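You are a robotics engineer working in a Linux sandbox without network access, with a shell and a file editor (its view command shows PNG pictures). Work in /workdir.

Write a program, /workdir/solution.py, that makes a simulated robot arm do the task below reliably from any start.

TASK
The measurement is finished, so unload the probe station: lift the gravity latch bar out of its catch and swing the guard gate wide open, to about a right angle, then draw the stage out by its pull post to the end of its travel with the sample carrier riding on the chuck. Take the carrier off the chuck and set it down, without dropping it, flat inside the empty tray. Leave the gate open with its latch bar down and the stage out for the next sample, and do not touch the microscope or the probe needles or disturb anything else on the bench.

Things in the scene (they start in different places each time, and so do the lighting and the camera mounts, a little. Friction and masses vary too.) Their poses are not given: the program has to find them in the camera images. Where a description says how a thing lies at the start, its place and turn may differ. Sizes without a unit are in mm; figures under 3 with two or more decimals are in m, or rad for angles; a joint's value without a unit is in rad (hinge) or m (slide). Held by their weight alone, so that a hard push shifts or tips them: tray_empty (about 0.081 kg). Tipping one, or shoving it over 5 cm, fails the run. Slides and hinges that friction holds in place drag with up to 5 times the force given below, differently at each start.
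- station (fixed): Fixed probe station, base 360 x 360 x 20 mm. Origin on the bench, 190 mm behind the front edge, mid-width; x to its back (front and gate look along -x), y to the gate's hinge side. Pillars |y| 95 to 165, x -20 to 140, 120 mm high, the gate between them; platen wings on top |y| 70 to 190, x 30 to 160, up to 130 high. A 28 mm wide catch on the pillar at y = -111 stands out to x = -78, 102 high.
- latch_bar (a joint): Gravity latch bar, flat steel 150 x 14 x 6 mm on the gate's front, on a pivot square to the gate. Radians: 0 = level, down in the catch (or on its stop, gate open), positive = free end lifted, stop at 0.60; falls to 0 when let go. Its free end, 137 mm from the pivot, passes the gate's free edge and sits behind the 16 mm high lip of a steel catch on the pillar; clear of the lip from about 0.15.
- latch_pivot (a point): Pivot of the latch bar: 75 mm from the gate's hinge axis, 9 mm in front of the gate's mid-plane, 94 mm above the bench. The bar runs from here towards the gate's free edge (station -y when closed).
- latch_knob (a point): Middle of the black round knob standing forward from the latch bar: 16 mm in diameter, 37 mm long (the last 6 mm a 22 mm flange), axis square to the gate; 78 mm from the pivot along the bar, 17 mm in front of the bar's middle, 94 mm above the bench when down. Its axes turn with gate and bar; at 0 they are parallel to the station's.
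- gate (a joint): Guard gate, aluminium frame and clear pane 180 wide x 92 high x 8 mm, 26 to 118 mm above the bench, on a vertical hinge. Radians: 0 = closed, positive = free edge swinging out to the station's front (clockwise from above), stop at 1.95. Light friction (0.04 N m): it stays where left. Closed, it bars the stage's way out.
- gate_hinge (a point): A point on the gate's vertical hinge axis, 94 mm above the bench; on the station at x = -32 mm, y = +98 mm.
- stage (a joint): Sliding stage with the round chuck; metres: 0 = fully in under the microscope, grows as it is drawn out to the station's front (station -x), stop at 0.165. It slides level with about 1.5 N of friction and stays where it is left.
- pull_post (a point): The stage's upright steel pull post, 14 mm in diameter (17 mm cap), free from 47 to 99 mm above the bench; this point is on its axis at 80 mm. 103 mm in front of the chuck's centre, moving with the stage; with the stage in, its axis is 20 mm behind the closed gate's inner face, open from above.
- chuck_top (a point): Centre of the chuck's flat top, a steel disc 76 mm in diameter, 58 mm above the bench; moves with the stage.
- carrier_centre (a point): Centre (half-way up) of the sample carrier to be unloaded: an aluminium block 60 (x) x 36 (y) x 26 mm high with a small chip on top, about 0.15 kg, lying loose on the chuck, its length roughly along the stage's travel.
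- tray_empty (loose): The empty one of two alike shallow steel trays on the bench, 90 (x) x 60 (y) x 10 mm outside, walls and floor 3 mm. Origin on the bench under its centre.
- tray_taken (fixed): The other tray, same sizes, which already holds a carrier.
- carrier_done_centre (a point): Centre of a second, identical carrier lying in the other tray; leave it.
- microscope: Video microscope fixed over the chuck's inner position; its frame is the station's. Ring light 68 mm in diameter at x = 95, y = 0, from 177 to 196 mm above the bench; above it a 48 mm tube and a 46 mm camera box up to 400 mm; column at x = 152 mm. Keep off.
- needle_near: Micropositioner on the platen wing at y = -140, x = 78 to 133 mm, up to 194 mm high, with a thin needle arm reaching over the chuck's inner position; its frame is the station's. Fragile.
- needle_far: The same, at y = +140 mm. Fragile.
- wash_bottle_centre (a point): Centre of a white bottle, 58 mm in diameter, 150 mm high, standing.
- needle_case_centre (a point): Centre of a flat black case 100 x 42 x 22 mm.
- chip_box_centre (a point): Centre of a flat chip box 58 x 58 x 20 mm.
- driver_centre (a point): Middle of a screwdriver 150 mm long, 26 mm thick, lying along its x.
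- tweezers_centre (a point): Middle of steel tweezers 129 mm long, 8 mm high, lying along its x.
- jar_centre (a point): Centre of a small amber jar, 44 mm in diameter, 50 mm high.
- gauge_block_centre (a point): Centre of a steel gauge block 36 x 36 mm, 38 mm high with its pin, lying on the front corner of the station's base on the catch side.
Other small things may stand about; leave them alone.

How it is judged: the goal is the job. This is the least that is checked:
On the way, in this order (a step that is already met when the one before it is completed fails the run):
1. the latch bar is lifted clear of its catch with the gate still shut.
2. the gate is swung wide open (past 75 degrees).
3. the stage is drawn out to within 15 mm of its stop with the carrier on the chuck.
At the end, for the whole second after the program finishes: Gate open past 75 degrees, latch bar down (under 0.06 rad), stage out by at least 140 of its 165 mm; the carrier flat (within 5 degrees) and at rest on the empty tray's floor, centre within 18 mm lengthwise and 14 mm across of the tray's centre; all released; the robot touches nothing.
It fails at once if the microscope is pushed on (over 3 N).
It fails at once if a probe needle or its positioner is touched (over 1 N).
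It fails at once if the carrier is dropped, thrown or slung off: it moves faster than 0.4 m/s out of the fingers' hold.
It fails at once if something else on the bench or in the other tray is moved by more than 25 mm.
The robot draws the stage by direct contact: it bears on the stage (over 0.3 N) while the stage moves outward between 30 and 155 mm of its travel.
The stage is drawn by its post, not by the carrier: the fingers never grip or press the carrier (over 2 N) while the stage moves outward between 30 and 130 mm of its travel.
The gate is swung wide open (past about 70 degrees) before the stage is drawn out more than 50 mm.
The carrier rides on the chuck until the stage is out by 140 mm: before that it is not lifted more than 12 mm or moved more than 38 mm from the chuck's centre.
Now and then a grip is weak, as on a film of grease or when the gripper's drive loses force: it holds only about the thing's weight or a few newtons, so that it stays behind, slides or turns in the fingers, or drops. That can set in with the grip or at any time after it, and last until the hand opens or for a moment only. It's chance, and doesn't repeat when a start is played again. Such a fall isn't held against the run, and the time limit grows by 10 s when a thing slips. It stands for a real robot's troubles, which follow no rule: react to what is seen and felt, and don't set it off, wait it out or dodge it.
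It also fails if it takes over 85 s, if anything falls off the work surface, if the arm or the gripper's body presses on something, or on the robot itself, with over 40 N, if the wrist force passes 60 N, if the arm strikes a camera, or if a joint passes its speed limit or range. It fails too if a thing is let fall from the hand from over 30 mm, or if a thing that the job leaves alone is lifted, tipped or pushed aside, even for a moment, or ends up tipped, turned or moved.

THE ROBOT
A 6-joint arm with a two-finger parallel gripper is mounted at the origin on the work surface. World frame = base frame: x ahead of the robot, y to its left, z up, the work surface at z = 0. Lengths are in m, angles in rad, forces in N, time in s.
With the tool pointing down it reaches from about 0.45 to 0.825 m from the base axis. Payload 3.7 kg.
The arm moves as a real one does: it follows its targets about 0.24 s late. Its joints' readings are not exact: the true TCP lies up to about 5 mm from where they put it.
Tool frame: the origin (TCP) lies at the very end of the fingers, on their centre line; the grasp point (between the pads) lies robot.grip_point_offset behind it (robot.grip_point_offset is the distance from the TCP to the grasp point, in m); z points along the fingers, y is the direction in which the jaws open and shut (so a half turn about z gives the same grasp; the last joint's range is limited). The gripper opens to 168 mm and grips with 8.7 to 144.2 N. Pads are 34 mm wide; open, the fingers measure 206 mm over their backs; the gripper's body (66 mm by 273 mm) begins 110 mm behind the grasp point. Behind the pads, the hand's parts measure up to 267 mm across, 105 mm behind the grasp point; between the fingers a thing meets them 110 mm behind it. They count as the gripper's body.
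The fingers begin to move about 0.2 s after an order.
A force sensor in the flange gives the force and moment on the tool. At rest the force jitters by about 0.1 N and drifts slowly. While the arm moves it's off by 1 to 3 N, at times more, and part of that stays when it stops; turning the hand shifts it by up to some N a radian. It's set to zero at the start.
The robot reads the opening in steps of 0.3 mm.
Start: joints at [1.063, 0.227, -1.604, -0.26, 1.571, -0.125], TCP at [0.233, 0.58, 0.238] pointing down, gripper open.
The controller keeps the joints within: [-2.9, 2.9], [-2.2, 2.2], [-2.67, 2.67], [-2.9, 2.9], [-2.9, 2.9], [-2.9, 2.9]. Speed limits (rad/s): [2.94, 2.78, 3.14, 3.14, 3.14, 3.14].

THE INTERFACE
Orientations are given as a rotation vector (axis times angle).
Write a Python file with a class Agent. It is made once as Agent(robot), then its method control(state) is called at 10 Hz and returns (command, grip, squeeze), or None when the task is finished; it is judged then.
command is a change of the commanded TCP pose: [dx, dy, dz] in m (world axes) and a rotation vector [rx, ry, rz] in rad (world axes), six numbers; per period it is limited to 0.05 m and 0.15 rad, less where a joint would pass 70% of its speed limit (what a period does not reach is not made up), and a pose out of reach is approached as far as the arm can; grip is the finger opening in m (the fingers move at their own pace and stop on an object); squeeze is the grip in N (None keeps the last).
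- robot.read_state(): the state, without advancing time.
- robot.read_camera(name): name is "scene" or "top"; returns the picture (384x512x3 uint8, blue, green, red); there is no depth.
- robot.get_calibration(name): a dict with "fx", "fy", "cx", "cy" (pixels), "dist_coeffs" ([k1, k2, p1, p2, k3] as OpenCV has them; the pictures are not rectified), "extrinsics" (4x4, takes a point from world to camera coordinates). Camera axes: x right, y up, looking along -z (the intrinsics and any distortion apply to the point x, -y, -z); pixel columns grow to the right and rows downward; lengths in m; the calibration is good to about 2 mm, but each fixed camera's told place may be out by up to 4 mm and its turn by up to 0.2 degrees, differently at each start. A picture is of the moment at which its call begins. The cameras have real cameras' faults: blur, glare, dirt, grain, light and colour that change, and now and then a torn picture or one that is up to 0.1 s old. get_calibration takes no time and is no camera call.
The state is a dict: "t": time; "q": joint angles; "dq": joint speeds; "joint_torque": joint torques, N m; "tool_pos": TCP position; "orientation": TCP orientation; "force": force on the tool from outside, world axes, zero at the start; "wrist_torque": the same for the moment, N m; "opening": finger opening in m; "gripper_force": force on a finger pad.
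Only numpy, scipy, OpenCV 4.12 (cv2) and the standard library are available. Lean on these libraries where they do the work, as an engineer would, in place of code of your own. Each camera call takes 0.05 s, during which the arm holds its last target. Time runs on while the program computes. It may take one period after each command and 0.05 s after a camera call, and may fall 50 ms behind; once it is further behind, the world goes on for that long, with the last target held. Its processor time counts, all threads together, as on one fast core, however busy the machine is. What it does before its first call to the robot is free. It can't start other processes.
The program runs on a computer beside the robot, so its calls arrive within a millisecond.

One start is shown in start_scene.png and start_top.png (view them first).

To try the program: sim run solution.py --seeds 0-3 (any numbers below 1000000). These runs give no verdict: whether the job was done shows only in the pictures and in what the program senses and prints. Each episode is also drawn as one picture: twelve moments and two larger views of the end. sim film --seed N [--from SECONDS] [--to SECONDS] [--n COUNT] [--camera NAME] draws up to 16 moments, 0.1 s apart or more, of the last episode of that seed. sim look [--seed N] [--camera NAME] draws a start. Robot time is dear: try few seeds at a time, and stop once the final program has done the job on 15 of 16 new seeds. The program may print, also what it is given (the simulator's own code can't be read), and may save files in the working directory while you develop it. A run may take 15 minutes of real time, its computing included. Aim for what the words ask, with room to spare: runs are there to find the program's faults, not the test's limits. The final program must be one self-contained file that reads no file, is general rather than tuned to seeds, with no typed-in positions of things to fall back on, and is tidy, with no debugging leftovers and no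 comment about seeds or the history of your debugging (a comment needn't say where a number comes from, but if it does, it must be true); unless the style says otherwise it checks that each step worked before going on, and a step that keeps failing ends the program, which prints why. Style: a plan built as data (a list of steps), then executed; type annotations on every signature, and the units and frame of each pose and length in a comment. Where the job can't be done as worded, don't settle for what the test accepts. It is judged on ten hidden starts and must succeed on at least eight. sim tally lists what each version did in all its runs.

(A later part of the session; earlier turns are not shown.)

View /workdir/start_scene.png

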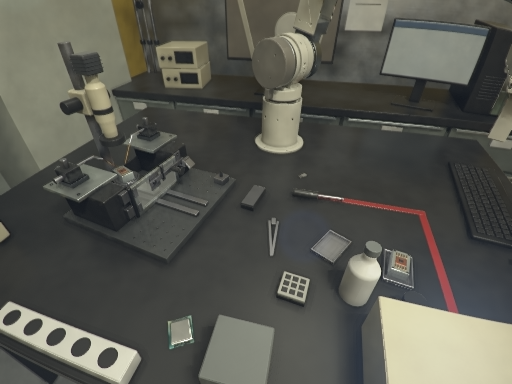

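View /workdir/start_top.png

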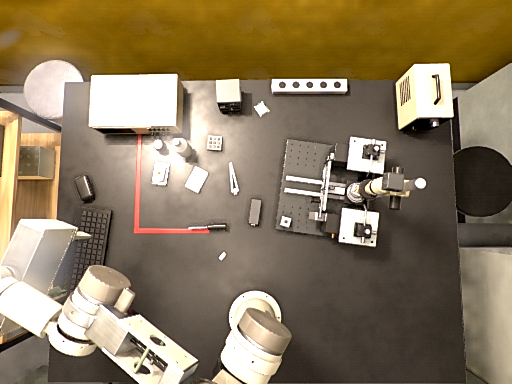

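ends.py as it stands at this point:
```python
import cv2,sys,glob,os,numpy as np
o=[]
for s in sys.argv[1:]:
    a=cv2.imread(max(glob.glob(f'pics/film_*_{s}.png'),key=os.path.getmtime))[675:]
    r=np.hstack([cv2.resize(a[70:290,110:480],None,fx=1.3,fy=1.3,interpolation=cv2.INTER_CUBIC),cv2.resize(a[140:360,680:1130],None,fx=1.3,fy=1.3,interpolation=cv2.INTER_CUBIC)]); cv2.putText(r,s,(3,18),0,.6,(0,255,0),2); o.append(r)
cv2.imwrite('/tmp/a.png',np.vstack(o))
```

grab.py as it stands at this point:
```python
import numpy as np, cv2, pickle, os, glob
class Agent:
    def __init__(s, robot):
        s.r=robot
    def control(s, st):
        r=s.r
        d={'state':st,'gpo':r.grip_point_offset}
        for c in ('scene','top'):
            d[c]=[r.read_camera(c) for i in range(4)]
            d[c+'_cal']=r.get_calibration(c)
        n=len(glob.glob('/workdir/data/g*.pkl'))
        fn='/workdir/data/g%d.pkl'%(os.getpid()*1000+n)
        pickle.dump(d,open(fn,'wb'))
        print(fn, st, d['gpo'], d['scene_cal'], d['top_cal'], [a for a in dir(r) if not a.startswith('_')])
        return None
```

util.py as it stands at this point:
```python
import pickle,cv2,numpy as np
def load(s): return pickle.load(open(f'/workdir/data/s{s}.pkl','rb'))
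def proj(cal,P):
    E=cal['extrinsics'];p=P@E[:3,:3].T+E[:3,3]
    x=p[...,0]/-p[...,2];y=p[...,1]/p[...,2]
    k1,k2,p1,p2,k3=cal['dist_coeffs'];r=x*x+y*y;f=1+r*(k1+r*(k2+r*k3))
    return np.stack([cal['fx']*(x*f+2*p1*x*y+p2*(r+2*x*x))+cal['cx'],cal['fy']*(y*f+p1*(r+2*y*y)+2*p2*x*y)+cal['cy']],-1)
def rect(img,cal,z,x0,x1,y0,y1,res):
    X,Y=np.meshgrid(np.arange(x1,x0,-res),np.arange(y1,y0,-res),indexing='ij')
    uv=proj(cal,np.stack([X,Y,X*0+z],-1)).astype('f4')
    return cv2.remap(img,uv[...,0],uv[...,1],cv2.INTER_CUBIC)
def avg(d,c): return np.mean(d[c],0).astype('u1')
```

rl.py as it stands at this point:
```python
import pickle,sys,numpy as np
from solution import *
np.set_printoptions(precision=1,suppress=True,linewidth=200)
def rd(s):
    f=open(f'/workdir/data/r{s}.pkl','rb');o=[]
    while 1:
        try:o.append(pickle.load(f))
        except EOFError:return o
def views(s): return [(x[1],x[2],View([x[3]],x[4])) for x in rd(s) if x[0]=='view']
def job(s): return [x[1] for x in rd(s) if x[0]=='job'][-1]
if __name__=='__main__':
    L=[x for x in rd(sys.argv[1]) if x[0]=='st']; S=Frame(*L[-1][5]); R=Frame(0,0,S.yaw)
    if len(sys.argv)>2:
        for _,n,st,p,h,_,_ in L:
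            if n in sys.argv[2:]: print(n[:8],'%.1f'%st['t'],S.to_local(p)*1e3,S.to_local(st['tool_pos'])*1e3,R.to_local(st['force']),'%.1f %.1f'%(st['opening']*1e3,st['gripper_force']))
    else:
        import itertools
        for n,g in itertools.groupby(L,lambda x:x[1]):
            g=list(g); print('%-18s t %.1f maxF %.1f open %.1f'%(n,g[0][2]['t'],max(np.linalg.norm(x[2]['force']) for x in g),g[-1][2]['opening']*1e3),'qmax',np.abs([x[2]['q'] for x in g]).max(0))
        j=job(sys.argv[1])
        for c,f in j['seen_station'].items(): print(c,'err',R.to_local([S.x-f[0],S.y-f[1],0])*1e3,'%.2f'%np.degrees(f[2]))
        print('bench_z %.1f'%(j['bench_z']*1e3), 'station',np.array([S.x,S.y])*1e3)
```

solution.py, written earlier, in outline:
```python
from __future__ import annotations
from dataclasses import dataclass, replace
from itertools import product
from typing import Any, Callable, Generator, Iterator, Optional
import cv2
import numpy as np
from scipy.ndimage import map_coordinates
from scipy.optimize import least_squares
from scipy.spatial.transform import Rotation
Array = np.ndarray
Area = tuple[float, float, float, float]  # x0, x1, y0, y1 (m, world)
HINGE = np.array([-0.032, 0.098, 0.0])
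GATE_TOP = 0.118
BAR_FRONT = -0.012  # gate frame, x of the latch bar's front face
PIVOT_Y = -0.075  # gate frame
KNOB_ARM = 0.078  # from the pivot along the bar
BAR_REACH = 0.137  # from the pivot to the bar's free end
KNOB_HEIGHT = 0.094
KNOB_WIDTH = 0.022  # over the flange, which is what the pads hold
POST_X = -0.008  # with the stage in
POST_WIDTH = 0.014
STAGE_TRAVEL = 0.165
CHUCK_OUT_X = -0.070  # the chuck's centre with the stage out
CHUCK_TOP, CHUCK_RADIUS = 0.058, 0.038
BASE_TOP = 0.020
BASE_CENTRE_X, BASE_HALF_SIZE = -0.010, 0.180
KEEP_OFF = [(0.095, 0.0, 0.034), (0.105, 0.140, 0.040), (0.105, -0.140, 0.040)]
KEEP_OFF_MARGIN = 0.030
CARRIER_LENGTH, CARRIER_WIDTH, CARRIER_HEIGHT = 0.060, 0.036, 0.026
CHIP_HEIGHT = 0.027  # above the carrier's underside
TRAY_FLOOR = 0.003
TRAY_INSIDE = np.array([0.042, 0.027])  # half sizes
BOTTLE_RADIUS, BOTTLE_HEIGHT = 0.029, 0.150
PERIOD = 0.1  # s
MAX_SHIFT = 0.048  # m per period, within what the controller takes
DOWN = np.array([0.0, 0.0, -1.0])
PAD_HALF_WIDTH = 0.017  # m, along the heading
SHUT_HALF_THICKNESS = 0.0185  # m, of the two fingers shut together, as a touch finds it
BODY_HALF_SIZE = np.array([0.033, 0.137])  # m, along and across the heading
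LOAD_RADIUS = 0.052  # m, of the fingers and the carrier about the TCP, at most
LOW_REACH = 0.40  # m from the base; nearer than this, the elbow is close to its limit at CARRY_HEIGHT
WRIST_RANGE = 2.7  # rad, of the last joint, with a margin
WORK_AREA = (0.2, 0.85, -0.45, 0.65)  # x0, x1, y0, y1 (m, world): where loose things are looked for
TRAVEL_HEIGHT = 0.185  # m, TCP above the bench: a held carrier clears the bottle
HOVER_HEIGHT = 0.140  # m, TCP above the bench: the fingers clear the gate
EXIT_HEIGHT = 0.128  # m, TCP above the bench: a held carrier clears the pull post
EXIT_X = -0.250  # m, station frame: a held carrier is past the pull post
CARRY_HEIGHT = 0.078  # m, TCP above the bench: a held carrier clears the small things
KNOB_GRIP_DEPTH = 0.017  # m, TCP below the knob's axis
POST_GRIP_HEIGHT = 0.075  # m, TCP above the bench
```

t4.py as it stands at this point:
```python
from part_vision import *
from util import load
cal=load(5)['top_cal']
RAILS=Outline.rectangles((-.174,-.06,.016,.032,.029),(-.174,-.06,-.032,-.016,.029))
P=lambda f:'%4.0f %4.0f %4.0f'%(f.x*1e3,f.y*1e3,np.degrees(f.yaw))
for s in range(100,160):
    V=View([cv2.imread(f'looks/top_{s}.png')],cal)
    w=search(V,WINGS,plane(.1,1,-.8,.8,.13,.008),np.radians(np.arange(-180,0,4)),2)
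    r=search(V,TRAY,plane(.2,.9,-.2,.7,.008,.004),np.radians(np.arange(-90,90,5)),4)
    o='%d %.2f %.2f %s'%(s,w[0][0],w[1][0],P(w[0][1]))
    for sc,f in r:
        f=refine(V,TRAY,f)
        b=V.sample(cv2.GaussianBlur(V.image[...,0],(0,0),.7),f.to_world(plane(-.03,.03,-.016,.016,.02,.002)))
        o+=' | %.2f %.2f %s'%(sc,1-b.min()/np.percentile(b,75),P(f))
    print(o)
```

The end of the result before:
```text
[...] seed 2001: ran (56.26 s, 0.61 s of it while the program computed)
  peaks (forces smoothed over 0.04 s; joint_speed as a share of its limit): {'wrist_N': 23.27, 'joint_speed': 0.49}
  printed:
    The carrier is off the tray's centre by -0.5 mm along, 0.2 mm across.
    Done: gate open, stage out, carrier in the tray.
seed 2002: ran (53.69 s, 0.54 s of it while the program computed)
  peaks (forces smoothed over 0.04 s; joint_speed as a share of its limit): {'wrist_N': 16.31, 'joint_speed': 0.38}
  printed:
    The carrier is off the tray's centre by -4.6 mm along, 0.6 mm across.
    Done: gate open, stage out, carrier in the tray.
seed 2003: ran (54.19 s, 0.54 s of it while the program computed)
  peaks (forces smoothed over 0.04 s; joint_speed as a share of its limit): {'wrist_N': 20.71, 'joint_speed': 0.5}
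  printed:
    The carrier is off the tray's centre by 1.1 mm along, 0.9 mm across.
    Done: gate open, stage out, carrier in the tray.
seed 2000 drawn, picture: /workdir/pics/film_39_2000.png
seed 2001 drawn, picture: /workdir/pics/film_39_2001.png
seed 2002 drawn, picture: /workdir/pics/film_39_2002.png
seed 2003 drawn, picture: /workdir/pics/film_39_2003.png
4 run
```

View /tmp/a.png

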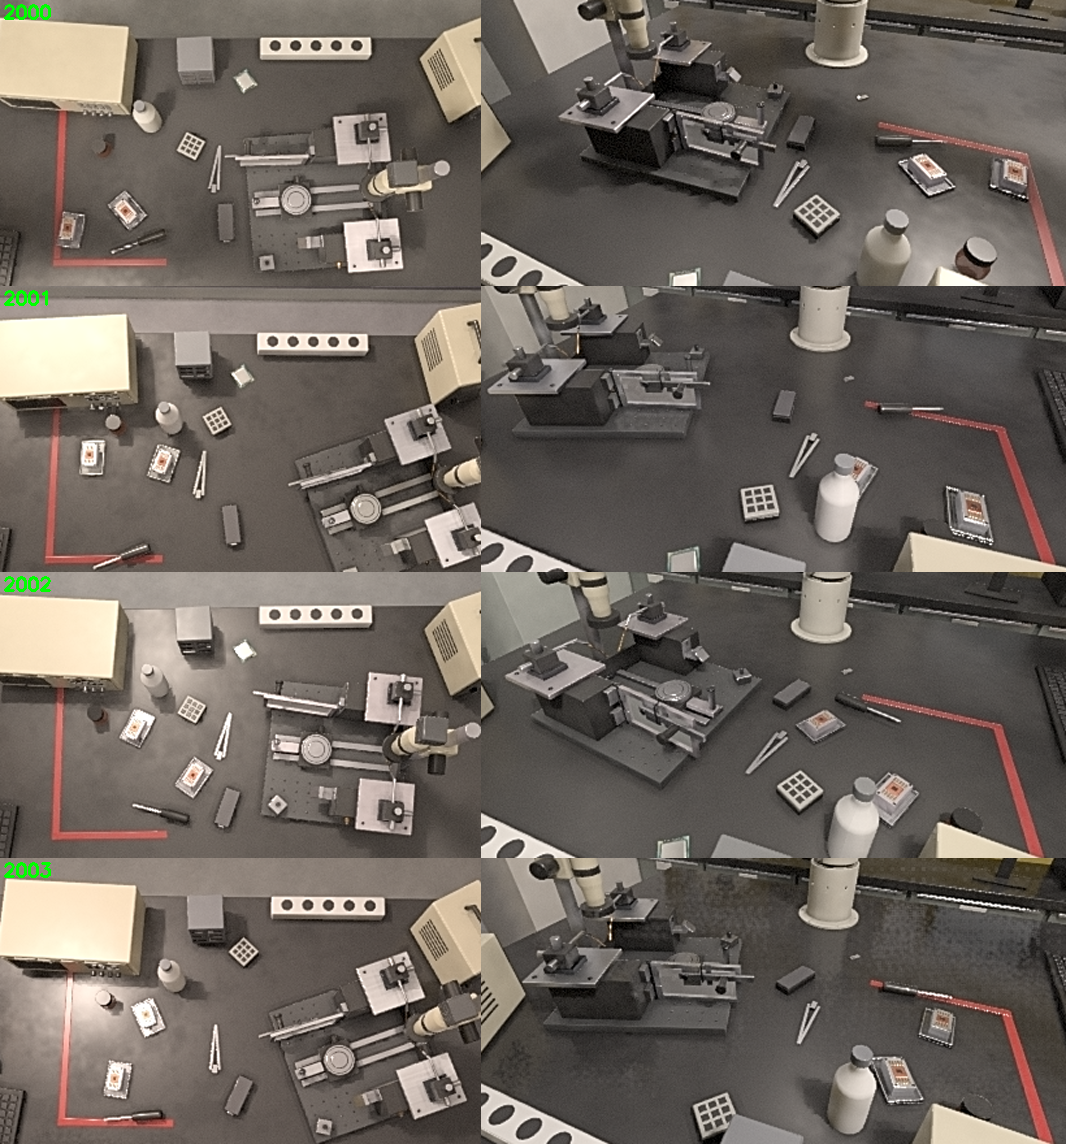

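```bash
cd /workdir; sim run solution.py --seeds 2004-2009 | grep -v drawn; python3 ends.py 2004 2005 2006 2007 2008 2009
```

View /tmp/a.png

```text
seed 2004: ran (54.58 s, 0.62 s of it while the program computed)
  peaks (forces smoothed over 0.04 s; joint_speed as a share of its limit): {'wrist_N': 21.98, 'joint_speed': 0.48}
  printed:
    The carrier is off the tray's centre by -0.1 mm along, 2.5 mm across.
    Done: gate open, stage out, carrier in the tray.
seed 2005: ran (54.86 s, 0.61 s of it while the program computed)
  peaks (forces smoothed over 0.04 s; joint_speed as a share of its limit): {'wrist_N': 22.57, 'joint_speed': 0.5}
  printed:
    The carrier is off the tray's centre by 1.6 mm along, 1.1 mm across.
    Done: gate open, stage out, carrier in the tray.
seed 2006: ran (6.51 s, 1.71 s of it while the program computed)
  peaks (forces smoothed over 0.04 s; joint_speed as a share of its limit): {'wrist_N': 0.17, 'joint_speed': 0.0}
  printed:
    0.0 s: survey failed: no empty tray is to be seen
    1.4 s: survey failed: no empty tray is to be seen
    2.9 s: survey failed: no empty tray is to be seen
    4.3 s: survey failed: no empty tray is to be seen
    Giving up: survey failed 4 times.
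seed 2007: ran (55.87 s, 0.62 s of it while the program computed)
  peaks (forces smoothed over 0.04 s; joint_speed as a share of its limit): {'wrist_N': 20.55, 'joint_speed': 0.49}
  printed:
    The carrier is off the tray's centre by -0.5 mm along, 1.8 mm across.
    Done: gate open, stage out, carrier in the tray.
seed 2008: ran (55.93 s, 0.58 s of it while the program computed)
  peaks (forces smoothed over 0.04 s; joint_speed as a share of its limit): {'wrist_N': 16.36, 'joint_speed': 0.41}
  printed:
    The carrier is off the tray's centre by -1.3 mm along, -2.1 mm across.
    Done: gate open, stage out, carrier in the tray.
seed 2009: ran (55.03 s, 0.58 s of it while the program computed)
  peaks (forces smoothed over 0.04 s; joint_speed as a share of its limit): {'wrist_N': 15.69, 'joint_speed': 0.44}
  printed:
    The carrier is off the tray's centre by 0.6 mm along, 3.3 mm across.
    Done: gate open, stage out, carrier in the tray.
6 run
```

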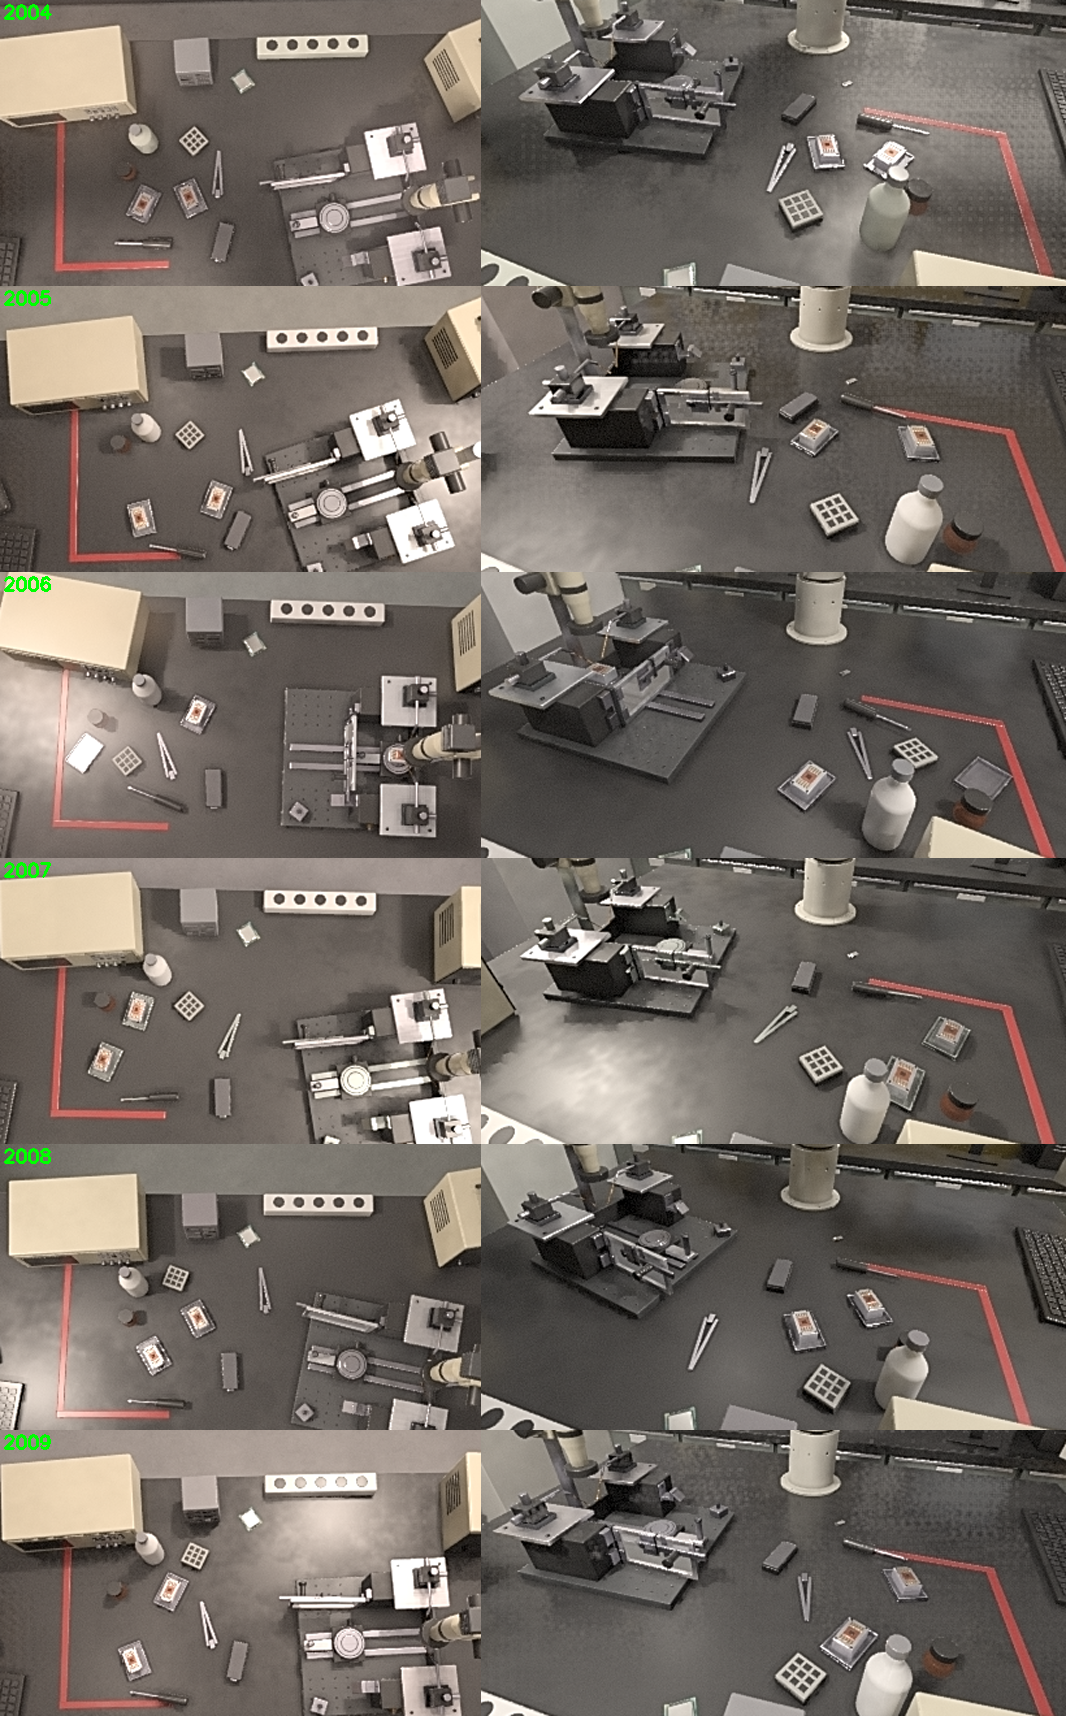

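```bash
cd /workdir; sim run grab.py --seeds 2006 >/dev/null; mv data/g*.pkl data/s2006.pkl
for s in $(seq 160 299); do f=$(sim look --seed $s --camera top | awk '{print $2}'); mv $f looks/top_$s.png; done
cat > t13.py <<'E'
from solution import *
from util import load
cal=load(5)['top_cal']; o=[]
def rate(top):
    blue = cv2.GaussianBlur(top.image[..., 0], (0, 0), 0.7); r=[]
    for score, frame in search(top, TRAY, plane(*WORK_AREA, 0.008, 0.004),np.radians(np.arange(-90, 90, 5)), count=5):
        frame = refine(top, TRAY, frame)
        inside = top.sample(blue, frame.to_world(plane(-0.030, 0.030, -0.016, 0.016, 0.02, 0.002)))
        if np.hypot(frame.x, frame.y) < 0.825: r.append((score - 0.5 * (1 - inside.min() / np.percentile(inside, 75)), frame))
    return sorted(r,key=lambda x:-x[0])
d=load(2006)
for s,T in [(2006,View(d['top'],d['top_cal']))]+[(s,View([cv2.imread(f'looks/top_{s}.png')],cal)) for s in range(100,300)]:
    r=rate(T)
    if r[0][0]<.66 or r[0][0]-r[1][0]<.13:
        print(s,['%.2f'%a for a,_ in r]); a=cv2.resize(T.image[100:265,105:270],None,fx=2,fy=2).astype('u1')
        for p in T.project(r[0][1].to_world(TRAY.points[::4])): cv2.circle(a,(int((p[0]-105)*2+1),int((p[1]-100)*2+1)),1,(255,0,0),-1)
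        cv2.putText(a,str(s),(5,320),0,.7,(0,160,0),2); o.append(a)
o.insert(1,cv2.resize(View(d['scene'],d['scene_cal']).image[175:340,290:455],None,fx=2,fy=2).astype('u1'))
while len(o)%5:o.append(o[0]*0)
cv2.imwrite('/tmp/a.png',np.vstack([np.hstack(o[i:i+5]) for i in range(0,len(o),5)]))
E
python3 t13.py
```

View /tmp/a.png

```text
2006 ['0.41', '0.40', '0.38', '0.36', '0.21']
104 ['0.71', '0.58', '0.39', '0.37', '0.30']
129 ['0.68', '0.56', '0.38', '0.38', '0.36']
163 ['0.68', '0.58', '0.49', '0.45', '0.39']
166 ['0.68', '0.58', '0.50', '0.48', '0.23']
181 ['0.78', '0.66', '0.60', '0.39', '0.20']
188 ['0.75', '0.64', '0.47', '0.43', '0.38']
211 ['0.73', '0.61', '0.56', '0.46']
245 ['0.79', '0.67', '0.47', '0.42', '0.33']
254 ['0.63', '0.55', '0.46', '0.42']
266 ['0.64', '0.35', '0.32', '0.29', '0.23']
267 ['0.56', '0.55', '0.48', '0.31', '0.23']
268 ['0.57', '0.53', '0.50', '0.50', '0.48']
274 ['0.59', '0.41', '0.33', '0.33', '0.21']
```

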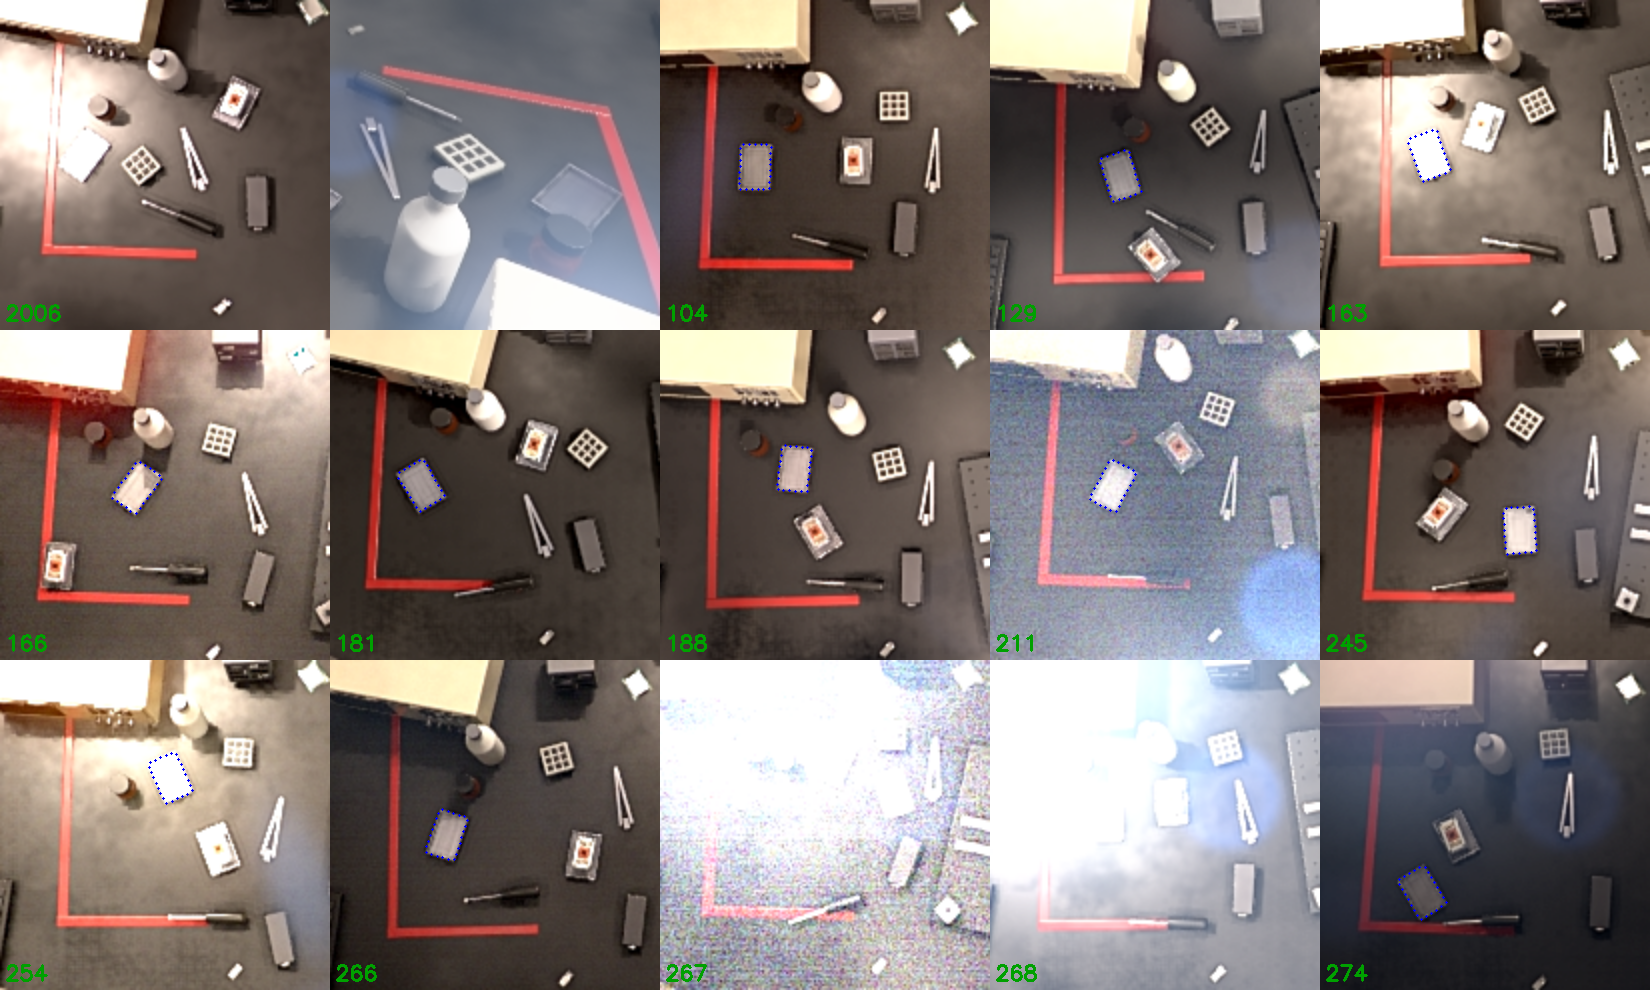

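```bash
cd /workdir; for s in 254 267 268 274; do sim run grab.py --seeds $s >/dev/null; mv data/g*.pkl data/s$s.pkl; done
cat > t14.py <<'E'
from rl import *
from util import load
def data():
    for s in list(range(8))+[105,114,134,155,158,2006,254,267,268,274]:
        d=load(s); yield s,View(d['top'],d['top_cal']),View(d['scene'],d['scene_cal'])
    for s in (142,153): v=views(s); yield s,v[0][2],v[1][2]
def rate(V,S):
    blue = cv2.GaussianBlur(V.image[..., 0], (0, 0), 0.7); r=[]
    for score, frame in search(V, TRAY, plane(*WORK_AREA, 0.008, 0.004),np.radians(np.arange(-90, 90, 5)), count=8):
        frame = refine(V, TRAY, frame)
        inside = V.sample(blue, frame.to_world(plane(-0.030, 0.030, -0.016, 0.016, 0.01, 0.002)))
        if np.hypot(frame.x, frame.y) < 0.825 and S.to_local([frame.x,frame.y,0])[0]<-.22: r.append((score,1 - inside.min() / np.percentile(inside, 75), frame))
    return sorted(r,key=lambda x:-x[0]+.5*x[1])
if __name__=='__main__':
  o=[]
  for s,T,C in data():
    try: S=find_station(T)
    except StepFailed as e: print(s,e); continue
    print(s,'wings %.2f'%support(T,WINGS,S),find_bottle([T,C])*1e3)
    for V in (T,C): print('    ',*['| %.2f %.2f %4.0f %4.0f %3.0f'%(a,b,f.x*1e3,f.y*1e3,np.degrees(f.yaw)) for a,b,f in rate(V,S)[:3]])
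    if s in(2006,254,267,268): o.append(np.vstack([V.image for V in(T,C)]))
  cv2.imwrite('/tmp/a.png',np.hstack(o).astype('u1'))
E
python3 t14.py
```

View /tmp/a.png

```text
0 wings 0.92 [656. 270.   0.]
     | 0.80 0.20  439  381 -23 | 0.76 0.70  519  261   5 | 0.65 0.70  672  287  44
     | 0.73 0.34  426  380 -22 | 0.56 0.29  593  289 -17 | 0.58 0.62  497  257   8
1 wings 0.93 [644. 246.   0.]
     | 0.87 0.01  465  218  -3 | 0.77 0.50  384  343   6 | 0.66 0.44  656  260  43
     | 0.82 0.12  470  211  -3 | 0.47 0.25  363  369 -85 | 0.53 0.43  675  150  45
2 wings 0.92 [704. 210.   0.]
     | 0.85 0.00  571  357   9 | 0.83 0.77  606  244 -17 | 0.67 0.69  724  222  29
     | 0.67 0.23  564  357   9 | 0.62 0.55  672  213  -1 | 0.54 0.56  678   92  13
3 wings 0.94 [530. 342.   0.]
     | 0.88 0.00  565  247  32 | 0.65 0.53  689  165  76 | 0.74 0.78  414  433 -19
     | 0.71 0.15  563  250  31 | 0.46 0.02  699  336  -0 | 0.51 0.46  516  348 -18
4 wings 0.94 [704. 228.   0.]
     | 0.86 0.10  592  124  -9 | 0.82 0.86  537  261   7 | 0.66 0.57  721  237  31
     | 0.52 0.23  411   88  22 | 0.67 0.53  533  264   9 | 0.54 0.32  661  234  -7
5 wings 0.86 [674. 240.   0.]
     | 0.83 0.01  564  272  23 | 0.81 0.66  451  174 -54 | 0.63 0.48  691  253  36
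     | 0.61 0.58  450  174 -54 | 0.51 0.47  627  256 -14 | 0.56 0.86  645  157  41
6 wings 0.93 [674. 234.   0.]
     | 0.84 0.10  392  317  19 | 0.81 0.86  556  261  -1 | 0.63 0.53  683  247  44
     | 0.67 0.02  402  322  21 | 0.50 0.22  614  150  52 | 0.54 0.65  549  264  -1
7 wings 0.94 [686. 222.   0.]
     | 0.80 0.29  383  282   2 | 0.77 0.87  579  309  46 | 0.58 0.64  699  227  42
     | 0.66 0.19  632  230  -9 | 0.55 0.04  391  287   3 | 0.43 0.01  665  369  80
105 wings 0.95 [572. 402.   0.]
     | 0.81 0.00  585  306   0 | 0.81 0.52  491   57 -12
     | 0.71 0.11  572  300   1 | 0.69 0.51  478   49 -13 | 0.63 0.39  494  444 -28
114 wings 0.94 [704. 198.   0.]
     | 0.87 0.00  621  269  34 | 0.82 0.81  593   68 -16 | 0.56 0.66  720  205  32
     | 0.65 0.14  620  279  35 | 0.76 0.58  592   76 -16 | 0.46 0.04  800   93 -88
134 wings 0.72 [644. 270.   0.]
     | 0.82 0.12  374  262 -32 | 0.78 0.70  560  352  17 | 0.64 0.52  658  277  41
     | 0.55 0.16  382  261 -31 | 0.60 0.49  571  285 -13 | 0.54 0.61  620  160 -88
155 wings 0.79 [638. 228.   0.]
     | 0.88 0.09  596  341 -20 | 0.81 0.85  366  260  13 | 0.64 0.60  648  241  40
     | 0.60 0.09  567  242 -18 | 0.57 0.12  607  334 -20 | 0.59 0.26  621  229  -6
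158 wings 0.92 [644. 240.   0.]
     | 0.85 0.02  549  191 -29 | 0.71 0.34  427  462  26 | 0.61 0.44  662  255  43
     | 0.55 0.23  547  190 -29 | 0.44 0.03  796   92 -87 | 0.45 0.11  630  242 -14
2006 wings 0.94 [680. 240.   0.]
     | 0.59 0.00  521  405 -34 | 0.81 0.83  632  112 -24
     | 0.74 0.49  627  113 -25 | 0.43 0.04  802   94 -87 | 0.57 0.37  616  257 -16
254 wings 0.91 [ 398. -372.    0.]
     | 0.83 0.00  621  259  25 | 0.85 0.78  476  161  22
     | 0.66 0.20  613  261  25 | 0.66 0.63  472  163  24 | 0.56 0.47  638  123  -4
267 wings 0.89 [ 542. -216.    0.]
    
     | 0.76 0.15  578  109  19 | 0.77 0.57  640  228 -20 | 0.59 0.51  606  440   1
268 wings 0.92 [674. 240.   0.]
    
     | 0.71 0.19  538  347  -2 | 0.61 0.62  601  246  70 | 0.57 0.61  651  245 -18
274 wings 0.93 [662. 228.   0.]
     | 0.78 0.09  400  358  34 | 0.72 0.43  511  298  30 | 0.49 0.30  704  100 -82
     | 0.64 0.20  602  239  -7 | 0.59 0.18  396  363  34 | 0.46 0.02  690  331 -87
142 wings 0.95 [716. 234.   0.]
     | 0.88 0.21  439  245 -16 | 0.81 0.52  457  424  21 | 0.66 0.79  732  258  -2
     | 0.66 0.27  438  239 -15 | 0.61 0.36  456  420  22 | 0.49 0.20  679  242 -14
153 wings 0.94 [686. 216.   0.]
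     | 0.79 0.05  394  366  22 | 0.77 0.58  498  160  30 | 0.62 0.44  699  231  31
     | 0.60 0.25  394  363  23 | 0.73 0.59  500  157  31 | 0.57 0.37  633  223  -6
```

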